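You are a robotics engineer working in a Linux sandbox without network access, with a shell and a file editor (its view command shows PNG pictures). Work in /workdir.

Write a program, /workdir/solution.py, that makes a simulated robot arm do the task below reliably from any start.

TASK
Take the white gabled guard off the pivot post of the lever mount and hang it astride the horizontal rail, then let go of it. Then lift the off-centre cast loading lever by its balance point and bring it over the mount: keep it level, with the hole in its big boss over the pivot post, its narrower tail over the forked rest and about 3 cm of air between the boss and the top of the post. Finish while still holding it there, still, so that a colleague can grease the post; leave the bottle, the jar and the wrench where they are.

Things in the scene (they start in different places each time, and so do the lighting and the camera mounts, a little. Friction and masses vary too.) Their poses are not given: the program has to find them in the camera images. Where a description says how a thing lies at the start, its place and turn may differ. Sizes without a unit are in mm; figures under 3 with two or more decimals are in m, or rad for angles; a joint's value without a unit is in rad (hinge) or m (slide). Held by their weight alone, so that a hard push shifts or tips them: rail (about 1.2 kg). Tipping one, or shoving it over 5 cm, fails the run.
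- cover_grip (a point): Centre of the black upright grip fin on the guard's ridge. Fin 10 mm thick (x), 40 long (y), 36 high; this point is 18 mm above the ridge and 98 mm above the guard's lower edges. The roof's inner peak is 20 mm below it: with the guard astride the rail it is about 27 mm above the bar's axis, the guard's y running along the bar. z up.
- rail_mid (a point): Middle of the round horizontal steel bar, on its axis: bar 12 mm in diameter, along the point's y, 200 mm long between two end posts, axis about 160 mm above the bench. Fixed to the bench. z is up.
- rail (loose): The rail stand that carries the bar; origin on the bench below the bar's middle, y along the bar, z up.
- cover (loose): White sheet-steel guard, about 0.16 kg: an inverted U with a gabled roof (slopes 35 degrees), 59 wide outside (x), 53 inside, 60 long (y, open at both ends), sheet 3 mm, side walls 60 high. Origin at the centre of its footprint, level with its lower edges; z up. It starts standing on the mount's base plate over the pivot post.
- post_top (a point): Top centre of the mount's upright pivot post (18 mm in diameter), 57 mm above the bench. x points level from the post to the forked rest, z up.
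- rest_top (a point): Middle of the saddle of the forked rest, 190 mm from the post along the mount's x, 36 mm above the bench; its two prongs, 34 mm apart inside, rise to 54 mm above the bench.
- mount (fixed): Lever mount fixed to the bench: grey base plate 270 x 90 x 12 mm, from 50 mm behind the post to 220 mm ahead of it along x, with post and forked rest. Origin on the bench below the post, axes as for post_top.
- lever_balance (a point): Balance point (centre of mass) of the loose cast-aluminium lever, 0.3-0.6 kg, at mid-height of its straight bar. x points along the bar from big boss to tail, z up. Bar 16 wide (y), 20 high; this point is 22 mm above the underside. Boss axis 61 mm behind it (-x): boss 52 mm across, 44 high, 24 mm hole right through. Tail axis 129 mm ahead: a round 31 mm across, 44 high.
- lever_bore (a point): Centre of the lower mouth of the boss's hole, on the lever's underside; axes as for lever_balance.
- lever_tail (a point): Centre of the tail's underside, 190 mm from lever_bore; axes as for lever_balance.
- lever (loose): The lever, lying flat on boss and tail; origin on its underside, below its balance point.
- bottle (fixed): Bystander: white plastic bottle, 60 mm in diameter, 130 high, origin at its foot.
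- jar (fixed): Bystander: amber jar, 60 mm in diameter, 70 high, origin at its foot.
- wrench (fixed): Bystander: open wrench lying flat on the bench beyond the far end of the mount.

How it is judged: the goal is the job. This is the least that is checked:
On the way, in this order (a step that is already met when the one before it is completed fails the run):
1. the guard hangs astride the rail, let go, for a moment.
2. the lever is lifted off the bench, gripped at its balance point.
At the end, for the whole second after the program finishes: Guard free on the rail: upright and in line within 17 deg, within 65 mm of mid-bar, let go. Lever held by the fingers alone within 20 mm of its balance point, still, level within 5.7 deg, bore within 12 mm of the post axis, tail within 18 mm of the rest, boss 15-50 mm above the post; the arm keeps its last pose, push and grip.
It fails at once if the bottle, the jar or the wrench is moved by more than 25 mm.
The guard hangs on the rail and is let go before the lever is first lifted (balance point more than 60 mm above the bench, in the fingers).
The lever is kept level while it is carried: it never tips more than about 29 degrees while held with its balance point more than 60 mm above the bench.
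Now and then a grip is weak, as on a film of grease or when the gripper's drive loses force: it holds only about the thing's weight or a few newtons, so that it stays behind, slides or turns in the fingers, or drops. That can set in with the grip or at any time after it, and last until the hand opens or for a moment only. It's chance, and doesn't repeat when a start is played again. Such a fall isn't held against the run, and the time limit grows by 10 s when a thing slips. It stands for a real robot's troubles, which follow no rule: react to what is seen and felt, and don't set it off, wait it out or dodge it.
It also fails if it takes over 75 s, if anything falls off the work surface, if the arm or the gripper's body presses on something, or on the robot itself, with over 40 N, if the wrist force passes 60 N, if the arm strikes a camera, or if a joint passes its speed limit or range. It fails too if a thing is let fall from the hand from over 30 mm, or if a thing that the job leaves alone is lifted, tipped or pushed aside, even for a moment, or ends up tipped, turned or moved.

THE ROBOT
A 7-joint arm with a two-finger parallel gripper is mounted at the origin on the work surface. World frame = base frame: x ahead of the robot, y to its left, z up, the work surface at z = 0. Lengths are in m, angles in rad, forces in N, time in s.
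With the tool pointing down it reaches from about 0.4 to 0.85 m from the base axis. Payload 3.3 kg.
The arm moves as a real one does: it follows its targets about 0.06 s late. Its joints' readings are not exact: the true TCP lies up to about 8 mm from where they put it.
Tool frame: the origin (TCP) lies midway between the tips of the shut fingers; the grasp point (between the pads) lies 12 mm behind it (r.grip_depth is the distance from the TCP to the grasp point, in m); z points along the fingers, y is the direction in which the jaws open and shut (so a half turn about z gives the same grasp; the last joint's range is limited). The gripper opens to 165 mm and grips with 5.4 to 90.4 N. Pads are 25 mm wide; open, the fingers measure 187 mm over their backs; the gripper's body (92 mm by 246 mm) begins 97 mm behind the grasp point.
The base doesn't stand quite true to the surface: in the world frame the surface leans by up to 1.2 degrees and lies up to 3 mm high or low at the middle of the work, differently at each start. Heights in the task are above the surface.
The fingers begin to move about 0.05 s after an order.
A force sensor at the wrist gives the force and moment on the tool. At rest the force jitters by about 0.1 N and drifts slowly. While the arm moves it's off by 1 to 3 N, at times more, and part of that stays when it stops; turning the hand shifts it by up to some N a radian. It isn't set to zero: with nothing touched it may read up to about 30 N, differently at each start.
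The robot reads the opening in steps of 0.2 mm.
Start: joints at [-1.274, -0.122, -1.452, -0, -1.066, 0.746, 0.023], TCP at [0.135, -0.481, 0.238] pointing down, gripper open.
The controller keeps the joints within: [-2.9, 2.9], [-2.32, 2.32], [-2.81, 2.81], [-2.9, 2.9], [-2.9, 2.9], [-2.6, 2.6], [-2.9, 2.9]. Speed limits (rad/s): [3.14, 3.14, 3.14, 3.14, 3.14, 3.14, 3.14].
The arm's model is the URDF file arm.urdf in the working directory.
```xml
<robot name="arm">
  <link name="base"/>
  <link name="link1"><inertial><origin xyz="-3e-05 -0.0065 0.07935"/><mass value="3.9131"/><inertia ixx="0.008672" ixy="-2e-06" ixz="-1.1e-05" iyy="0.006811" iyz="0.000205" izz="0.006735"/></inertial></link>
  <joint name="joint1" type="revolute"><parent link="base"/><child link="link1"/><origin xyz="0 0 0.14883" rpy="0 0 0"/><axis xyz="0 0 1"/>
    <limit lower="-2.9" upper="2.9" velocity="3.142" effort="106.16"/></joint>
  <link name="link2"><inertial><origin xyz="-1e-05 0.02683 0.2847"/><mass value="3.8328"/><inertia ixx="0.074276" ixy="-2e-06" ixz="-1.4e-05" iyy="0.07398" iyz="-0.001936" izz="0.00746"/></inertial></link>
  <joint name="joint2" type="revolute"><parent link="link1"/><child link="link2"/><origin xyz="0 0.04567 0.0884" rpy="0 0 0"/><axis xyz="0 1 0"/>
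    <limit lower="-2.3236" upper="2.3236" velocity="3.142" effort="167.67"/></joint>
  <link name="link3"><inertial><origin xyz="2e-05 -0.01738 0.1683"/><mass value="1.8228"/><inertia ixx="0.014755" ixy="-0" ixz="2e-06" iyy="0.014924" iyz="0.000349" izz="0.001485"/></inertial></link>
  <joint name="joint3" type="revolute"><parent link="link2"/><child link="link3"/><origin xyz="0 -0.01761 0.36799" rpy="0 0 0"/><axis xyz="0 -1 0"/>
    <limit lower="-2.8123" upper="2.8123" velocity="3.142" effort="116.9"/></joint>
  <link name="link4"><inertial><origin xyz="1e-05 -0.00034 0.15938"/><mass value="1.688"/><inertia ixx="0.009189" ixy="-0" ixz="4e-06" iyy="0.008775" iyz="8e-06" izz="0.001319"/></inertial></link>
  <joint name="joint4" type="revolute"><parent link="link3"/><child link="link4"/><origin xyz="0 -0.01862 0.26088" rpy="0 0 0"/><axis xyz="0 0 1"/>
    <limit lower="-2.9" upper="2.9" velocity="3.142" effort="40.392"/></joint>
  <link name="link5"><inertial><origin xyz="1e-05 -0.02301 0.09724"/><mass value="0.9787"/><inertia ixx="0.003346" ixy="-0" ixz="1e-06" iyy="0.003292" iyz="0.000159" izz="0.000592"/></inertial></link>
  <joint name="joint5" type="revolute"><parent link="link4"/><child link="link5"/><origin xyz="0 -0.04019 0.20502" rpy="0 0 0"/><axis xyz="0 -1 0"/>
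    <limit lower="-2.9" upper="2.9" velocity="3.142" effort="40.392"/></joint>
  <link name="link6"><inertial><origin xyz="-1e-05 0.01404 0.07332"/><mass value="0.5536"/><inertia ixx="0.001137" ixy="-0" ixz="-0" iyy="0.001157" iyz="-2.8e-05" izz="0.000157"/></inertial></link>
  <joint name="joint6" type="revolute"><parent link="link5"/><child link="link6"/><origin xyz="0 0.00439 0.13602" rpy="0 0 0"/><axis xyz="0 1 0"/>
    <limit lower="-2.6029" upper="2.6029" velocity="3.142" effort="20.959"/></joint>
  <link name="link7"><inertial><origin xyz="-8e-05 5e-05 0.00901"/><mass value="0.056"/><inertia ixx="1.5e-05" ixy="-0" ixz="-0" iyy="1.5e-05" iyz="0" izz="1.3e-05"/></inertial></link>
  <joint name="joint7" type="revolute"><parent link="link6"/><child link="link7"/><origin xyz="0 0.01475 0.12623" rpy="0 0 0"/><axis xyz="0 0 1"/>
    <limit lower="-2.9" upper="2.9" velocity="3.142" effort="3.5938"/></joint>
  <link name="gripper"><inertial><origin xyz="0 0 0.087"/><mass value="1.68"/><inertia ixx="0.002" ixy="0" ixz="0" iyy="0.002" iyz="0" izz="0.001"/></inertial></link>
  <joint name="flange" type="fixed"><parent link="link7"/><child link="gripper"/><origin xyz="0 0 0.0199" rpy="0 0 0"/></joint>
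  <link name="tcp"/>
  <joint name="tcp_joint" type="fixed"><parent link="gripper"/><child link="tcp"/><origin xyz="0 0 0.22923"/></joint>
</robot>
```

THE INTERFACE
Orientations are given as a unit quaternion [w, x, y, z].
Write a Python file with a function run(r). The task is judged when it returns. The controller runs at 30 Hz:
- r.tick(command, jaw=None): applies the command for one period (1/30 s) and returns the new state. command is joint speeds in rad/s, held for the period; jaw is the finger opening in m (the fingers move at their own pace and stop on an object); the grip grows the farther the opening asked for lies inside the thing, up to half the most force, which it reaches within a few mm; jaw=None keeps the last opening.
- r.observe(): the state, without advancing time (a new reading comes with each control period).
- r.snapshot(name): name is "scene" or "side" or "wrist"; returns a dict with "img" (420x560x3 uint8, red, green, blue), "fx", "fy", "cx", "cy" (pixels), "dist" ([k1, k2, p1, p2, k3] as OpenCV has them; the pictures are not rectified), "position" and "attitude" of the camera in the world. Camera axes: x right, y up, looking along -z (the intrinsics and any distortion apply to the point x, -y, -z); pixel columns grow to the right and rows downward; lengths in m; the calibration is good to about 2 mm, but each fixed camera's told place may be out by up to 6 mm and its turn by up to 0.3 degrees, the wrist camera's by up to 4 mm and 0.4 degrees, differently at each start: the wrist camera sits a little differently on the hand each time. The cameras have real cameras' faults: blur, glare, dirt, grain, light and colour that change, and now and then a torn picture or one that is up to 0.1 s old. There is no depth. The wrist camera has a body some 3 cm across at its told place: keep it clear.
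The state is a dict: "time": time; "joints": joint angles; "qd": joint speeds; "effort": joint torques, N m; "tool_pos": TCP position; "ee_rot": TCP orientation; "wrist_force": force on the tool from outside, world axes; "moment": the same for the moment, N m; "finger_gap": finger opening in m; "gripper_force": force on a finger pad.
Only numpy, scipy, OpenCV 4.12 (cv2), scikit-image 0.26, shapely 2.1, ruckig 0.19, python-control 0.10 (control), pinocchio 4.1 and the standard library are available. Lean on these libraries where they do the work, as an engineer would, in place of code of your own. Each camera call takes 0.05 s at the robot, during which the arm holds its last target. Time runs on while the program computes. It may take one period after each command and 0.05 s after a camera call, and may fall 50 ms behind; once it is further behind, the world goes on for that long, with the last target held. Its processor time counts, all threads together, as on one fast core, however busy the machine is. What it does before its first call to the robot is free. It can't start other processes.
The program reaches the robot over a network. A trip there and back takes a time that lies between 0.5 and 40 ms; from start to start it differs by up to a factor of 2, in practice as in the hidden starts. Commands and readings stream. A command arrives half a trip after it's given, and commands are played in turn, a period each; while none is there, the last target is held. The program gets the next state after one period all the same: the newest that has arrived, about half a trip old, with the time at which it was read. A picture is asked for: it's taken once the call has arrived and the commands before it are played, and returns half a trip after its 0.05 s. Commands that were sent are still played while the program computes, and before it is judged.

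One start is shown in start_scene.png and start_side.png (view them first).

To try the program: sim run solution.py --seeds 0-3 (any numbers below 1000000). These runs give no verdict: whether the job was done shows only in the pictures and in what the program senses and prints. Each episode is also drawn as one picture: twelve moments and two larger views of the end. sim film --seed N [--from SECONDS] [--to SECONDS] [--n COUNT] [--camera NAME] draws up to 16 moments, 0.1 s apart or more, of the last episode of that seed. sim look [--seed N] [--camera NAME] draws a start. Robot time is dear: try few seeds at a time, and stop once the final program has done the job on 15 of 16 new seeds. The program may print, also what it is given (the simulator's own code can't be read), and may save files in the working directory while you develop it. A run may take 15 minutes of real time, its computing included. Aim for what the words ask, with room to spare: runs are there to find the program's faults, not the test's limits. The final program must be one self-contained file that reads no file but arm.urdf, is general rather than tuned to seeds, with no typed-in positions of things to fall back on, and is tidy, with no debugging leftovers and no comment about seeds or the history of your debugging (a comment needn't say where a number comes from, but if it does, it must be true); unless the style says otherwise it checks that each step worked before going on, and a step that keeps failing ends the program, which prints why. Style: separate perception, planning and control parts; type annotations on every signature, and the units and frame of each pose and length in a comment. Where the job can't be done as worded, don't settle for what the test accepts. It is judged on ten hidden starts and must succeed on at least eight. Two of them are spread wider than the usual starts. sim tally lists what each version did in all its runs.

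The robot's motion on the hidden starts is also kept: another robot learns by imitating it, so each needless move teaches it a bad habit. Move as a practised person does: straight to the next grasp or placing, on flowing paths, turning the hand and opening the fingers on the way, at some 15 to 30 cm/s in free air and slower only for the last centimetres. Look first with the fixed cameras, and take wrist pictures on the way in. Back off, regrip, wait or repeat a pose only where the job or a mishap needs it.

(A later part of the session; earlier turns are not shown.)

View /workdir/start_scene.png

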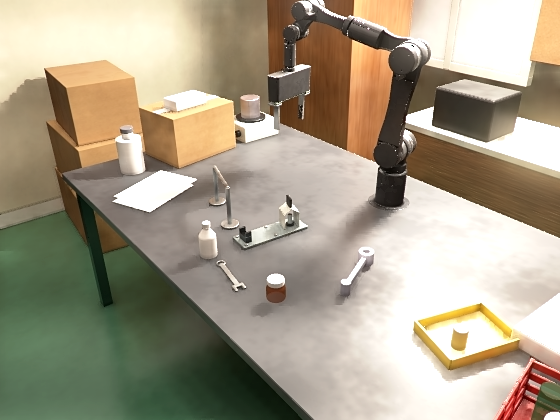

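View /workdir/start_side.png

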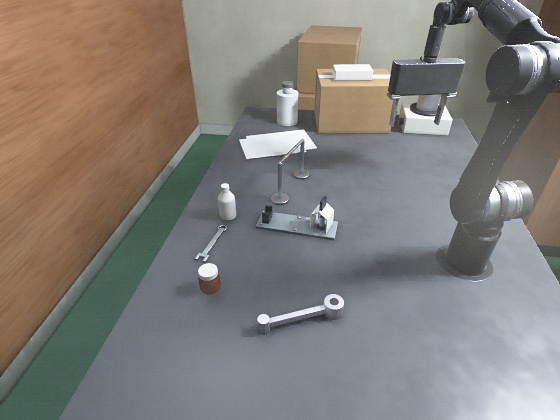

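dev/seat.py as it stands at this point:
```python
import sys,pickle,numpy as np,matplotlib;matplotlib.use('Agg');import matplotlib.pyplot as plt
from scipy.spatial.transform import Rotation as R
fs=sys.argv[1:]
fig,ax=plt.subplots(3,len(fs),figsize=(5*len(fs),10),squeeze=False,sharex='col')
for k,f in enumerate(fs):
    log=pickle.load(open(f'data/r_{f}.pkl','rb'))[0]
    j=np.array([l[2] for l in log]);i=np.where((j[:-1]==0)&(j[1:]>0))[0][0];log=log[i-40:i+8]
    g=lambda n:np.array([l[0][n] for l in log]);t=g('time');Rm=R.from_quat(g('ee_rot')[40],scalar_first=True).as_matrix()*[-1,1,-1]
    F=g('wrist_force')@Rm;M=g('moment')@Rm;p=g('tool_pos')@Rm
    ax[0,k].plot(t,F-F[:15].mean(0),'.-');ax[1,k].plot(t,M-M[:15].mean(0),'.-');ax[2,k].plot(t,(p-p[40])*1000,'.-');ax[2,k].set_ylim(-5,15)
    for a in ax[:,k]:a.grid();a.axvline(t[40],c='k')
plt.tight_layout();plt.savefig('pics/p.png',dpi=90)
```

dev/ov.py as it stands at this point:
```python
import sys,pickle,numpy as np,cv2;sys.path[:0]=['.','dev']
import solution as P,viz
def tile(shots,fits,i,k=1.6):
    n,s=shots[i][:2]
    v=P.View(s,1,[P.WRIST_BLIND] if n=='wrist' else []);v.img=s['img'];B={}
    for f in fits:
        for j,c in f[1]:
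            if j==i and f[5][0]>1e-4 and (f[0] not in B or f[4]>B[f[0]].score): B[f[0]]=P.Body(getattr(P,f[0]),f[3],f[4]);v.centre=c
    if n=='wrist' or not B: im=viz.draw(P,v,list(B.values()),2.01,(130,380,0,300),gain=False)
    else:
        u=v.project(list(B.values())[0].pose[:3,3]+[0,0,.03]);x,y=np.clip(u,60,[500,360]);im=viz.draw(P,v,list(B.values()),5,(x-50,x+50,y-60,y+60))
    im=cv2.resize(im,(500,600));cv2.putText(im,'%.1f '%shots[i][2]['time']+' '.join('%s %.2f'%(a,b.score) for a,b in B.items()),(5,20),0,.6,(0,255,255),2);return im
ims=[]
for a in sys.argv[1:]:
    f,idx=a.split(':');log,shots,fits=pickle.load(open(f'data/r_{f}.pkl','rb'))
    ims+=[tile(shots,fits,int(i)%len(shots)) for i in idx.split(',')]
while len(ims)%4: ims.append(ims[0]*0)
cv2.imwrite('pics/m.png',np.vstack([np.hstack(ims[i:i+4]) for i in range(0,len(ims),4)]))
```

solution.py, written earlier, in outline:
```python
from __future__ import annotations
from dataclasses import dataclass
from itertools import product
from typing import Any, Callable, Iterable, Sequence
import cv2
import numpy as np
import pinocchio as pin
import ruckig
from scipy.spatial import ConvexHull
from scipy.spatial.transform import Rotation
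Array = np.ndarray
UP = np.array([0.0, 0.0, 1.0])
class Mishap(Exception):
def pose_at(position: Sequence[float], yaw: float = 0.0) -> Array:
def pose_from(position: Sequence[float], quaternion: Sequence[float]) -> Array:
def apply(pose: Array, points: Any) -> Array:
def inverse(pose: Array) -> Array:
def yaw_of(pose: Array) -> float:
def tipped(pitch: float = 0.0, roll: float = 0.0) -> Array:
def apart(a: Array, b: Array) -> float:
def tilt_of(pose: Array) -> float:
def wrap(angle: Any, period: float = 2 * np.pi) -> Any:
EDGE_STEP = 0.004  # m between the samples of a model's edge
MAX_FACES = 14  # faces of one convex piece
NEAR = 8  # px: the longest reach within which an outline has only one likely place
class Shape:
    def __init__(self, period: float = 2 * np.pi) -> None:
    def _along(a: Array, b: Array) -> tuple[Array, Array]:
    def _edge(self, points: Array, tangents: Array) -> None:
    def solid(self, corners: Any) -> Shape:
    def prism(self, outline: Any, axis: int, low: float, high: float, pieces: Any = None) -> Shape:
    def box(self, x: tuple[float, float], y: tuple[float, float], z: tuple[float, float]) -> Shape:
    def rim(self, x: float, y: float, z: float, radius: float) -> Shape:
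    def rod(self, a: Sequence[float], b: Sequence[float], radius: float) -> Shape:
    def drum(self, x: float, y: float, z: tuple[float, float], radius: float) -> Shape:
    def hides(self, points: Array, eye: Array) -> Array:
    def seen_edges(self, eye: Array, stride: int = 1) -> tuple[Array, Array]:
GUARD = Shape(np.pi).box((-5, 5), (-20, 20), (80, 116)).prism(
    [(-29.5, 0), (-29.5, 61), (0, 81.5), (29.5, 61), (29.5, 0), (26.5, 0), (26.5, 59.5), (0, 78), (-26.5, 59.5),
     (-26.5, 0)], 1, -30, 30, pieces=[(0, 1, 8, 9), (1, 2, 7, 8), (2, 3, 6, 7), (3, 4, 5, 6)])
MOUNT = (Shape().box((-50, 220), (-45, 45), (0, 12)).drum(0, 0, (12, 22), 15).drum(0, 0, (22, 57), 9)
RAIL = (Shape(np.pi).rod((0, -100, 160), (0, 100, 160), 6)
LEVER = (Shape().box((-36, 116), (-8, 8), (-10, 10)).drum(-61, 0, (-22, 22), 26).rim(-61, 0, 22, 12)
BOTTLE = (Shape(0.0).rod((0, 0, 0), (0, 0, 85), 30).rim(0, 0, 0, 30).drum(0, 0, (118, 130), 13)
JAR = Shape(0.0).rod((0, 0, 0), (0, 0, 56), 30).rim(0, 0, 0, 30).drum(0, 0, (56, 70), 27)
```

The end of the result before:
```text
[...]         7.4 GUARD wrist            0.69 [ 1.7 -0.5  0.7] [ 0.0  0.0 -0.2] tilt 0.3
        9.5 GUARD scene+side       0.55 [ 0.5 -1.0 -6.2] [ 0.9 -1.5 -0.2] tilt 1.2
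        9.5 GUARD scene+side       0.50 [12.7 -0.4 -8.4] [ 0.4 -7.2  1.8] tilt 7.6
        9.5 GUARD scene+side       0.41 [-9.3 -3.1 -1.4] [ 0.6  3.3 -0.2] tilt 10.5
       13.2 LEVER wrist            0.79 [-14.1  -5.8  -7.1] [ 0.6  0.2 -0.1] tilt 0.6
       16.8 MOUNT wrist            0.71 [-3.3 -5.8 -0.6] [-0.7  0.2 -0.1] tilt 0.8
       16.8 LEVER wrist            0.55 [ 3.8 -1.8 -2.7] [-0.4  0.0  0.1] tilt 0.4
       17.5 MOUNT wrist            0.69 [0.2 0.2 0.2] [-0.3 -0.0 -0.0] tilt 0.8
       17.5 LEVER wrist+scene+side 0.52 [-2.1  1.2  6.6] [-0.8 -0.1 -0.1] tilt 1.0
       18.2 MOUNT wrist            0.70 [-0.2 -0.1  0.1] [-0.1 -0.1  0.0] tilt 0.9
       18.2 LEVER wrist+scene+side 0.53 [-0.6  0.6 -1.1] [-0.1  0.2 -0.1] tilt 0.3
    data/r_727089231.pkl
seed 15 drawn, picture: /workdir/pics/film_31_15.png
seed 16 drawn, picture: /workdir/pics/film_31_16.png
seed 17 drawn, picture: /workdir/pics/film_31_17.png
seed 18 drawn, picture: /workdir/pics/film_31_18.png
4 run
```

```bash
cd /workdir; cat > dev/t6.py <<'E'
import sys,pickle,time,glob;sys.path.insert(0,'.')
from solution import *
np.set_printoptions(precision=1,suppress=True,linewidth=200,floatmode='fixed',sign=' ')
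for f in sys.argv[1:]:
    log,shots,fits=pickle.load(open(f'data/r_{f}.pkl','rb'))
    sc=survey([View(s[1],1.5) for s in shots[:2]]);o=f+' '
    W=[x for x in fits if len(x[1])==1 and x[5][0]==.01 and x[0]!='GUARD' and x[4]>.5][:4]
    for x in W: o+=x[0]+str((x[3][:3,3]-getattr(sc,x[0].lower()).pose[:3,3])*1000)+' '
    g=max([x for x in fits if x[0]=='GUARD' and len(x[1])==2],key=lambda x:x[4]);r=[x for x in W if x[0]=='RAIL'][0]
    st=shots[g[1][0][0]][2];ih=[x for x in fits if x[0]=='GUARD' and x[5]==GRIPPED][0];st2=shots[ih[1][0][0]][2]
    o+=' | guard-rail %.1f hand-rail %.1f inhand %.1f'%((g[3][2,3]-r[3][2,3])*1e3,(st['tool_pos'][2]+.0115-r[3][2,3])*1e3,(st2['tool_pos'][2]+.0115-ih[3][2,3])*1e3)
    print(o)
E
python3 dev/t6.py 721055042 256244520 62380031 610848697 709137674 807667091 727089231;python3 dev/seat.py 610848697 709137674 807667091 727089231; python3 dev/ov.py 610848697:2,6,7,8,9,10 727089231:6,8,9,10 256244520:8,10
```

View /workdir/pics/m.png

View /workdir/pics/p.png

```text
721055042 RAIL[ 0.4 -5.5  3.9] LEVER[-9.9 -4.1  0.8] MOUNT[-4.2 -1.0  5.7] MOUNT[-3.8 -0.8  5.8]  | guard-rail 87.4 hand-rail 189.9 inhand 98.8
256244520 RAIL[ 1.5 -1.2  4.1] LEVER[-6.1 -6.9 -2.2] MOUNT[ 4.2 -4.6  2.7] MOUNT[ 4.4 -4.5  3.4]  | guard-rail 87.5 hand-rail 186.4 inhand 96.4
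62380031 RAIL[-0.2 -0.9  0.9] LEVER[-4.3  1.3  4.1] MOUNT[-8.0 -9.0  4.6] MOUNT[-8.3 -9.2  4.7]  | guard-rail 86.8 hand-rail 194.4 inhand 100.0
610848697 MOUNT[ 7.1 -8.9  7.0] RAIL[ 8.1  0.7  7.7] LEVER[  2.7 -22.5  -3.4] MOUNT[ 0.1 -6.4  4.6]  | guard-rail 88.7 hand-rail 194.0 inhand 100.2
709137674 MOUNT[-7.1 -8.1  7.6] RAIL[-4.1  3.1  8.3] LEVER[-1.8 -8.0  4.1] MOUNT[-10.9 -13.1   7.3]  | guard-rail 86.1 hand-rail 192.3 inhand 101.2
807667091 MOUNT[-5.6 -2.6  3.9] RAIL[-0.7  2.0  8.9] LEVER[-5.3 -2.8  1.2] MOUNT[-4.7 -3.2  4.1]  | guard-rail 92.1 hand-rail 189.6 inhand 100.0
727089231 MOUNT[ -0.7 -10.7   5.2] RAIL[ 1.3 -3.4  6.9] LEVER[ -4.5 -17.5  -0.3] MOUNT[ -5.2 -15.6   4.5]  | guard-rail 87.6 hand-rail 192.0 inhand 99.3
```

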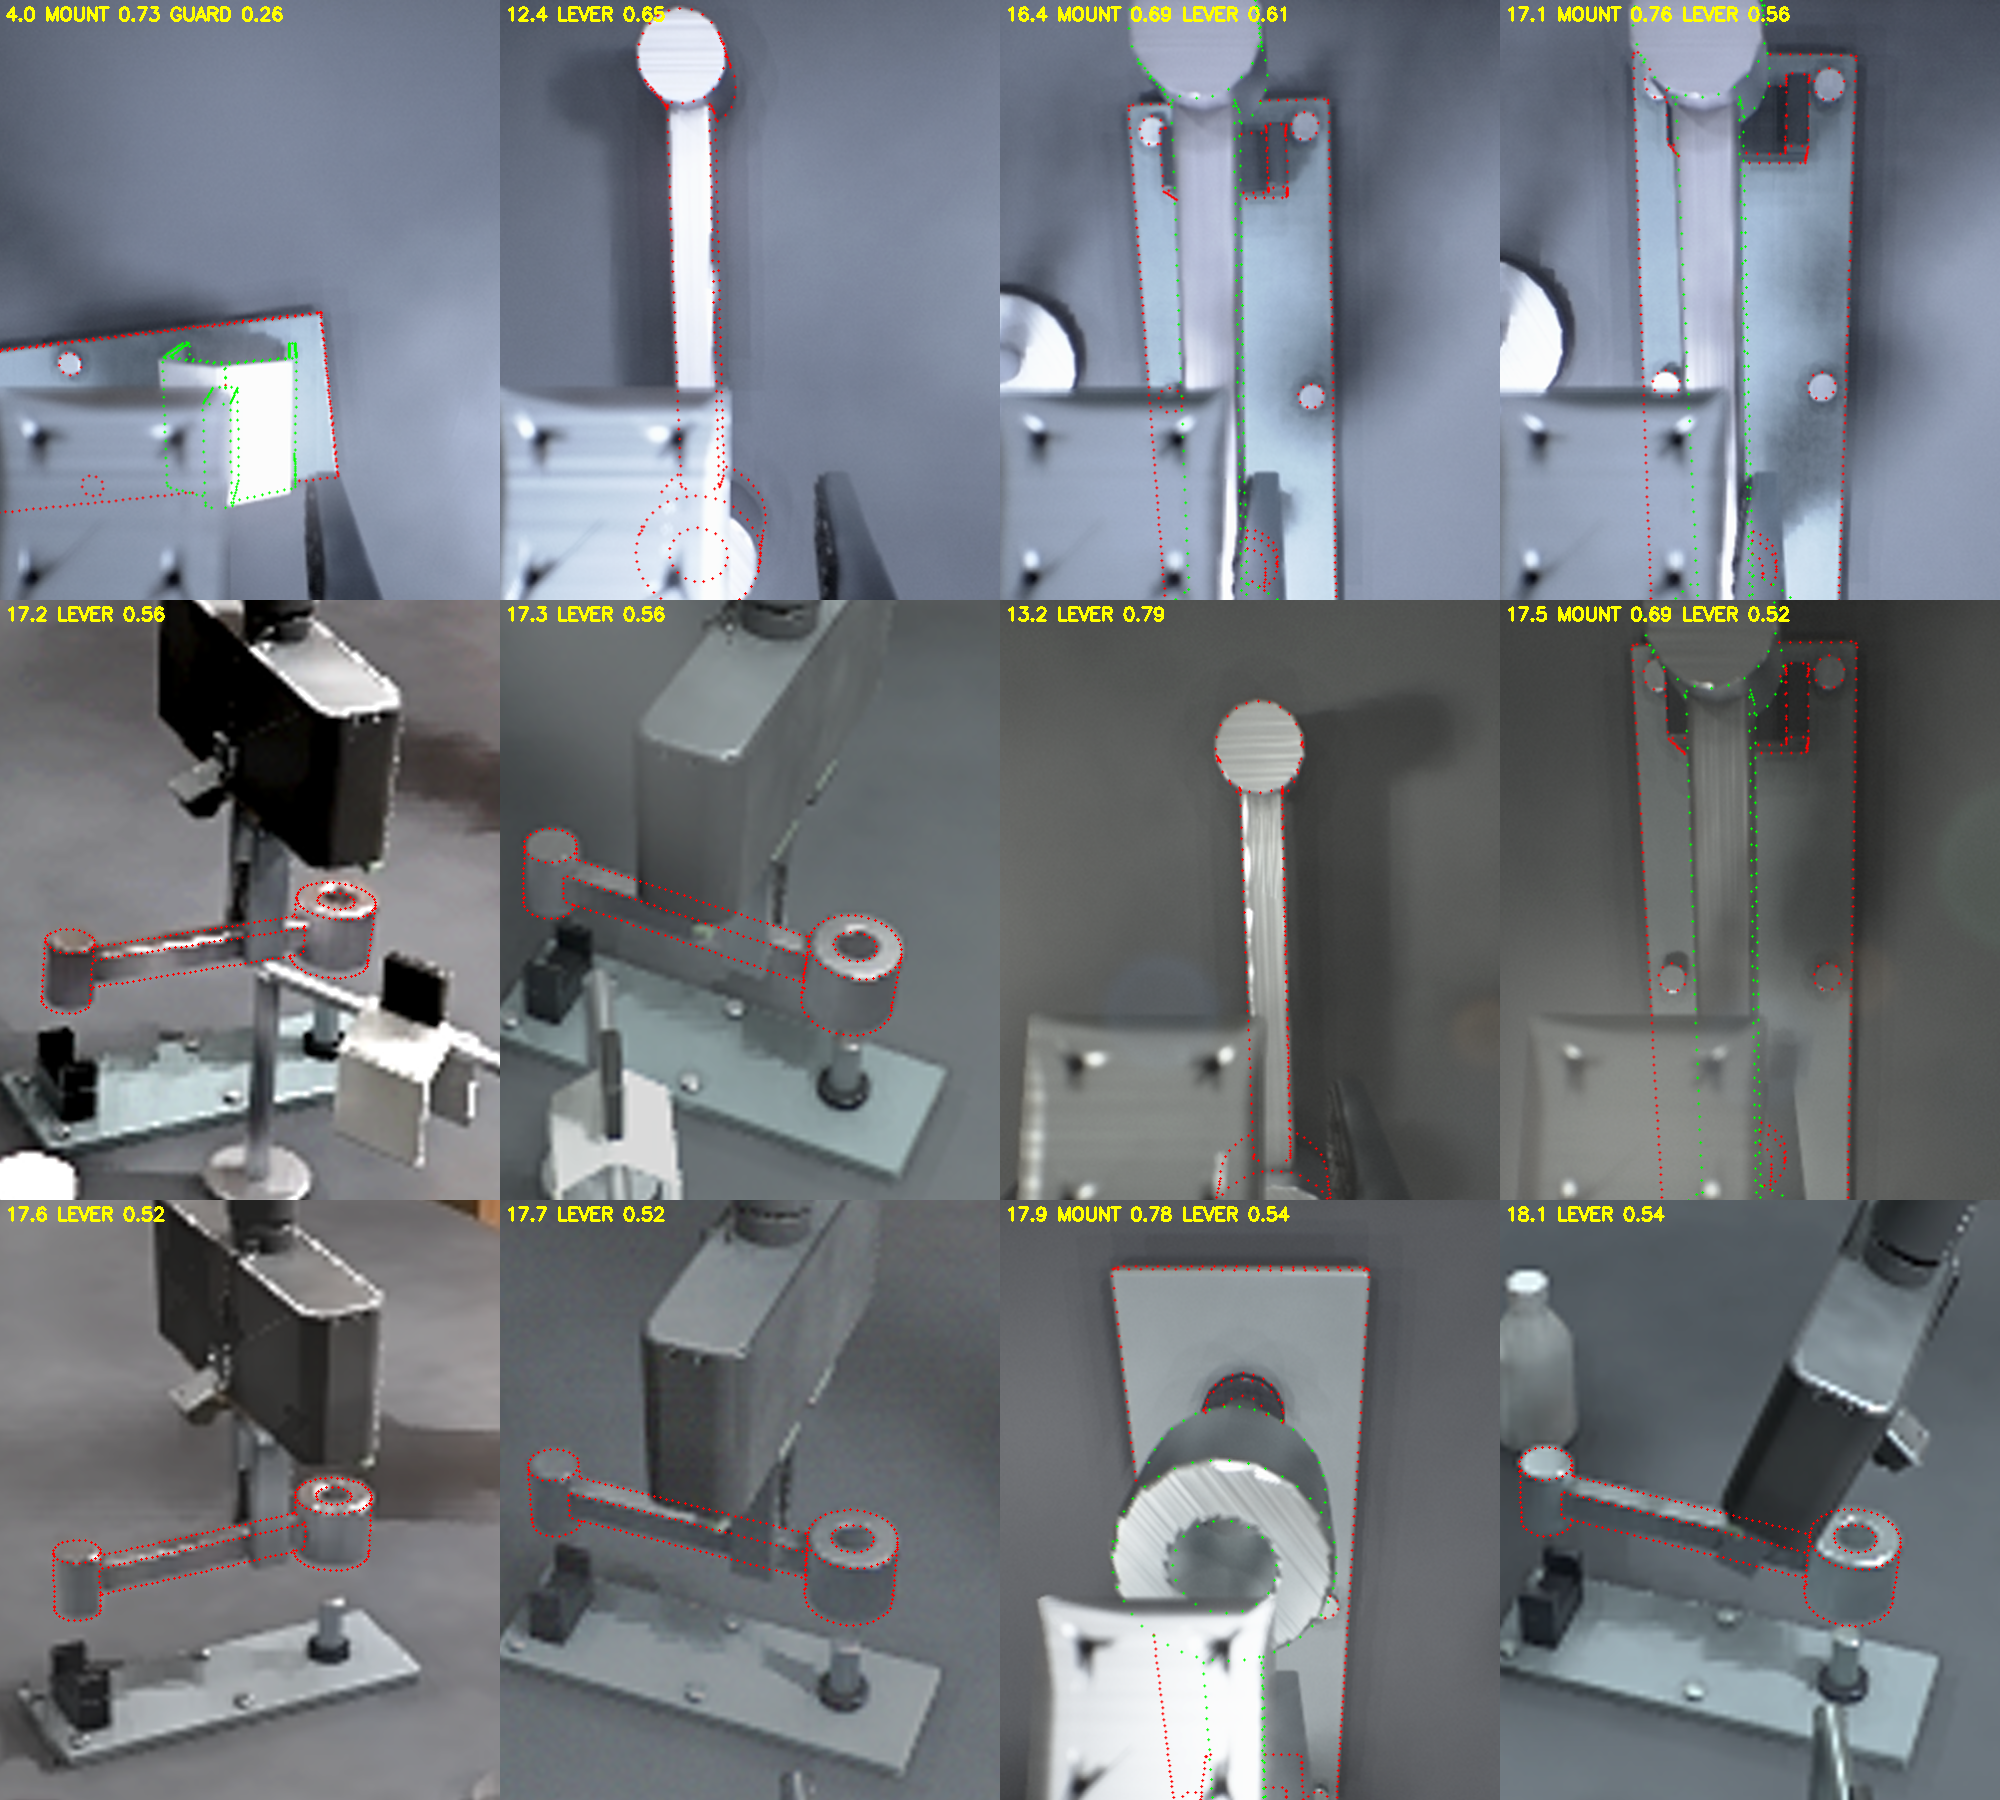

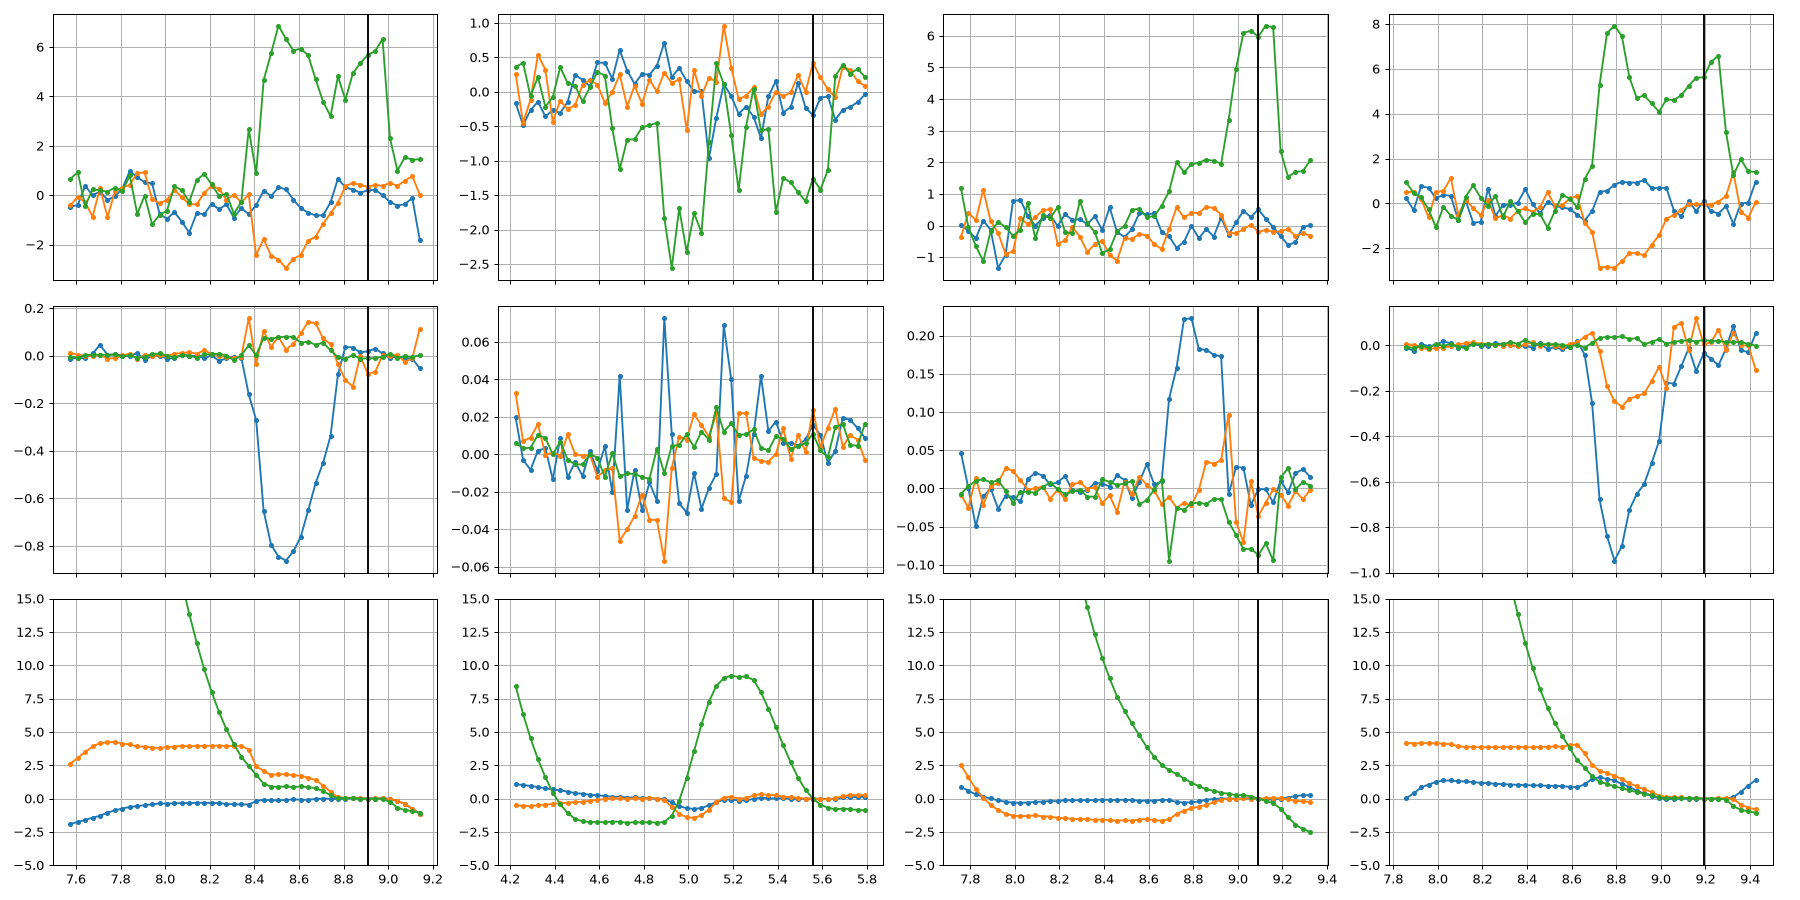

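```bash
cd /workdir; cat > dev/ev.py <<'E'
import sys,pickle,time,glob;sys.path[:0]=['.','dev']
from solution import *
import solution as P,viz
np.set_printoptions(precision=1,suppress=True,linewidth=200,floatmode='fixed',sign=' ')
ims=[]
for f in sys.argv[1:]:
    log,shots,fits=pickle.load(open(f'data/r_{f}.pkl','rb'))
    s0=survey([View(s[1],1.5) for s in shots[:2]]);st=shots[-1][2]
    V=[View(s[1],1.5) for s in shots[-3:-1]];H=Kinematics(.0115,st['joints']).forward(st['joints']);hand=hand_parts(H,.016)
    g=Body(GUARD,hanging_poses(s0.rail)[0]);l=Body(LEVER,presenting_pose(s0.mount))
    register(V,s0.mount,[l,g,s0.rail,*hand])
    l=best(fit(Body(LEVER,l.pose@pose_at((dx,0,dz))@tipped(p)),V,(.01,.01,.01,.03,.05,.05),[g,s0.rail,*hand],5) for p in(0,.05,-.05) for dx in(-.005,.005) for dz in(-.005,.005))
    o=inverse(s0.mount.pose)@l.pose;b=(apply(o,(-.061,0,-.022))-(0,0,.057))*1e3;t=(apply(o,(.129,0,-.022))-(.19,0,0))*1e3
    for v,s in zip(V,shots[-3:-1]):v.img=s[1]['img']
    V2=[View(s[1],1.5) for s in shots[-3:-1]];register(V2,s0.rail,[g,*hand])
    g=best(fit(Body(GUARD,g.pose@pose_at((0,dy,.071))@tipped(p)@pose_at((0,0,-.071))),V2,(.01,.01,.004,.02,.15,.05),[s0.rail,*hand],4) for p in(0,.12,-.12,.25,-.25) for dy in(-.01,0,.01))
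    og=inverse(s0.rail.pose)@g.pose
    by=[np.linalg.norm(fit(x,V2,STANDING,[l,g,s0.rail,*hand],5).pose[:2,3]-x.pose[:2,3])*1e3 for x in(s0.bottle,s0.jar)]
    print(f'{f:>10} lever {l.score:.2f} bore {b} tail {t[:2]} tilt {np.degrees(tilt_of(l.pose)):.1f} | guard {g.score:.2f} {og[:3,3]*1e3} tilt {np.degrees(tilt_of(g.pose)):.1f} | by {np.array(by)} gap {st["finger_gap"]*1e3:.1f} F {st["gripper_force"]:.0f}')
    ims.append(cv2.resize(viz.draw(P,V[0],[],2,(180,420,130,310)),(480,360)))
while len(ims)%4: ims.append(ims[0]*0)
cv2.imwrite('pics/e.png',np.vstack([np.hstack(ims[i:i+4]) for i in range(0,len(ims),4)]))
E
R="721055042 256244520 62380031 610848697 709137674 807667091 727089231"; python3 dev/ev.py $R
cat > dev/t7.py <<'E'
import sys,pickle;sys.path.insert(0,'.')
from solution import *
np.set_printoptions(precision=1,suppress=True,linewidth=200,floatmode='fixed',sign=' ')
D=[]
for f in sys.argv[1:]:
    log,shots,fits=pickle.load(open(f'data/r_{f}.pkl','rb'));sc=survey([View(s[1],1.5) for s in shots[:2]])
    m=[x for x in fits if x[0]=='MOUNT' and x[5][0]==.01][-1];l=[x for x in fits if x[0]=='LEVER'][0];st=shots[l[1][0][0]][2]
    D.append((View(shots[l[1][0][0]][1],.3,[WRIST_BLIND]),l[3],sc.lever.pose[2,3]+m[3][2,3]-sc.mount.pose[2,3],hand_parts(Kinematics(.0115,st['joints']).forward(st['joints']),.06)[1:]))
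for r in(15.5,15.2,14.9):
  for w in(8,7.8):
    L=Shape().box((-36,116),(-w,w),(-10,10)).drum(-61,0,(-22,22),26).rim(-61,0,22,12).drum(129,0,(-22,22),r)
    o=[fit(Body(L,pose_at((0,0,z-p[2,3]))@p),[v],KNOWN,h,10) for v,p,z,h in D];print(r,w,np.array([(b.pose[2,3]-d[2])*1e3 for b,d in zip(o,D)]),np.mean([b.score for b in o]).round(3))
E
python3 dev/t7.py $R
```

```text
 721055042 lever 0.56 bore [  2.9   0.3  32.8] tail [ 2.9  0.4] tilt 1.7 | guard 0.62 [-2.2  2.0 87.8] tilt 0.2 | by [ 1.5  2.2] gap 15.9 F 45
 256244520 lever 0.53 bore [ 1.1 -0.3 34.7] tail [ 1.0 -1.3] tilt 1.5 | guard 0.65 [  2.0   4.7  88.3] tilt 0.8 | by [ 2.3  1.8] gap 15.9 F 45
  62380031 lever 0.51 bore [-1.3 -4.9 24.0] tail [-1.5  1.1] tilt 2.0 | guard 0.61 [ 3.8 -1.6 86.4] tilt 2.3 | by [ 4.1  4.2] gap 15.9 F 45
 610848697 lever 0.59 bore [ 1.7 -4.2 26.8] tail [ 1.4  1.6] tilt 2.8 | guard 0.69 [ 0.1 -0.6 87.5] tilt 0.9 | by [ 5.7  3.1] gap 15.9 F 45
 709137674 lever 0.51 bore [-0.4 -2.4 32.0] tail [-0.5  1.5] tilt 1.5 | guard 0.60 [  1.1   4.1  85.7] tilt 1.3 | by [ 8.1  4.9] gap 15.9 F 45
 807667091 lever 0.61 bore [ 3.0 -4.2 29.9] tail [ 3.0 -2.3] tilt 1.3 | guard 0.55 [-0.1  6.7 91.8] tilt 0.7 | by [ 2.0  2.2] gap 15.9 F 45
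 727089231 lever 0.53 bore [ 0.2 -4.1 28.9] tail [ 0.2 -4.1] tilt 0.3 | guard 0.58 [-4.0 -0.2 86.8] tilt 2.3 | by [ 3.2  2.3] gap 15.9 F 45
15.5 8 [-2.9 -5.6  1.5 -7.9 -2.8 -2.6 -4.9] 0.694
15.5 7.8 [-3.3 -5.6  1.6 -7.1 -2.0 -1.7 -3.3] 0.715
15.2 8 [ 0.7 -5.6  3.1 -4.8  0.5 -0.4  0.5] 0.684
15.2 7.8 [ 0.4 -5.6  3.2 -3.9  1.0 -0.0  1.8] 0.711
14.9 8 [ 3.8 -5.6  4.8 -1.4  3.0  0.3  2.9] 0.667
14.9 7.8 [ 3.5 -5.6  4.6 -0.8  2.9  0.6  3.6] 0.697
```

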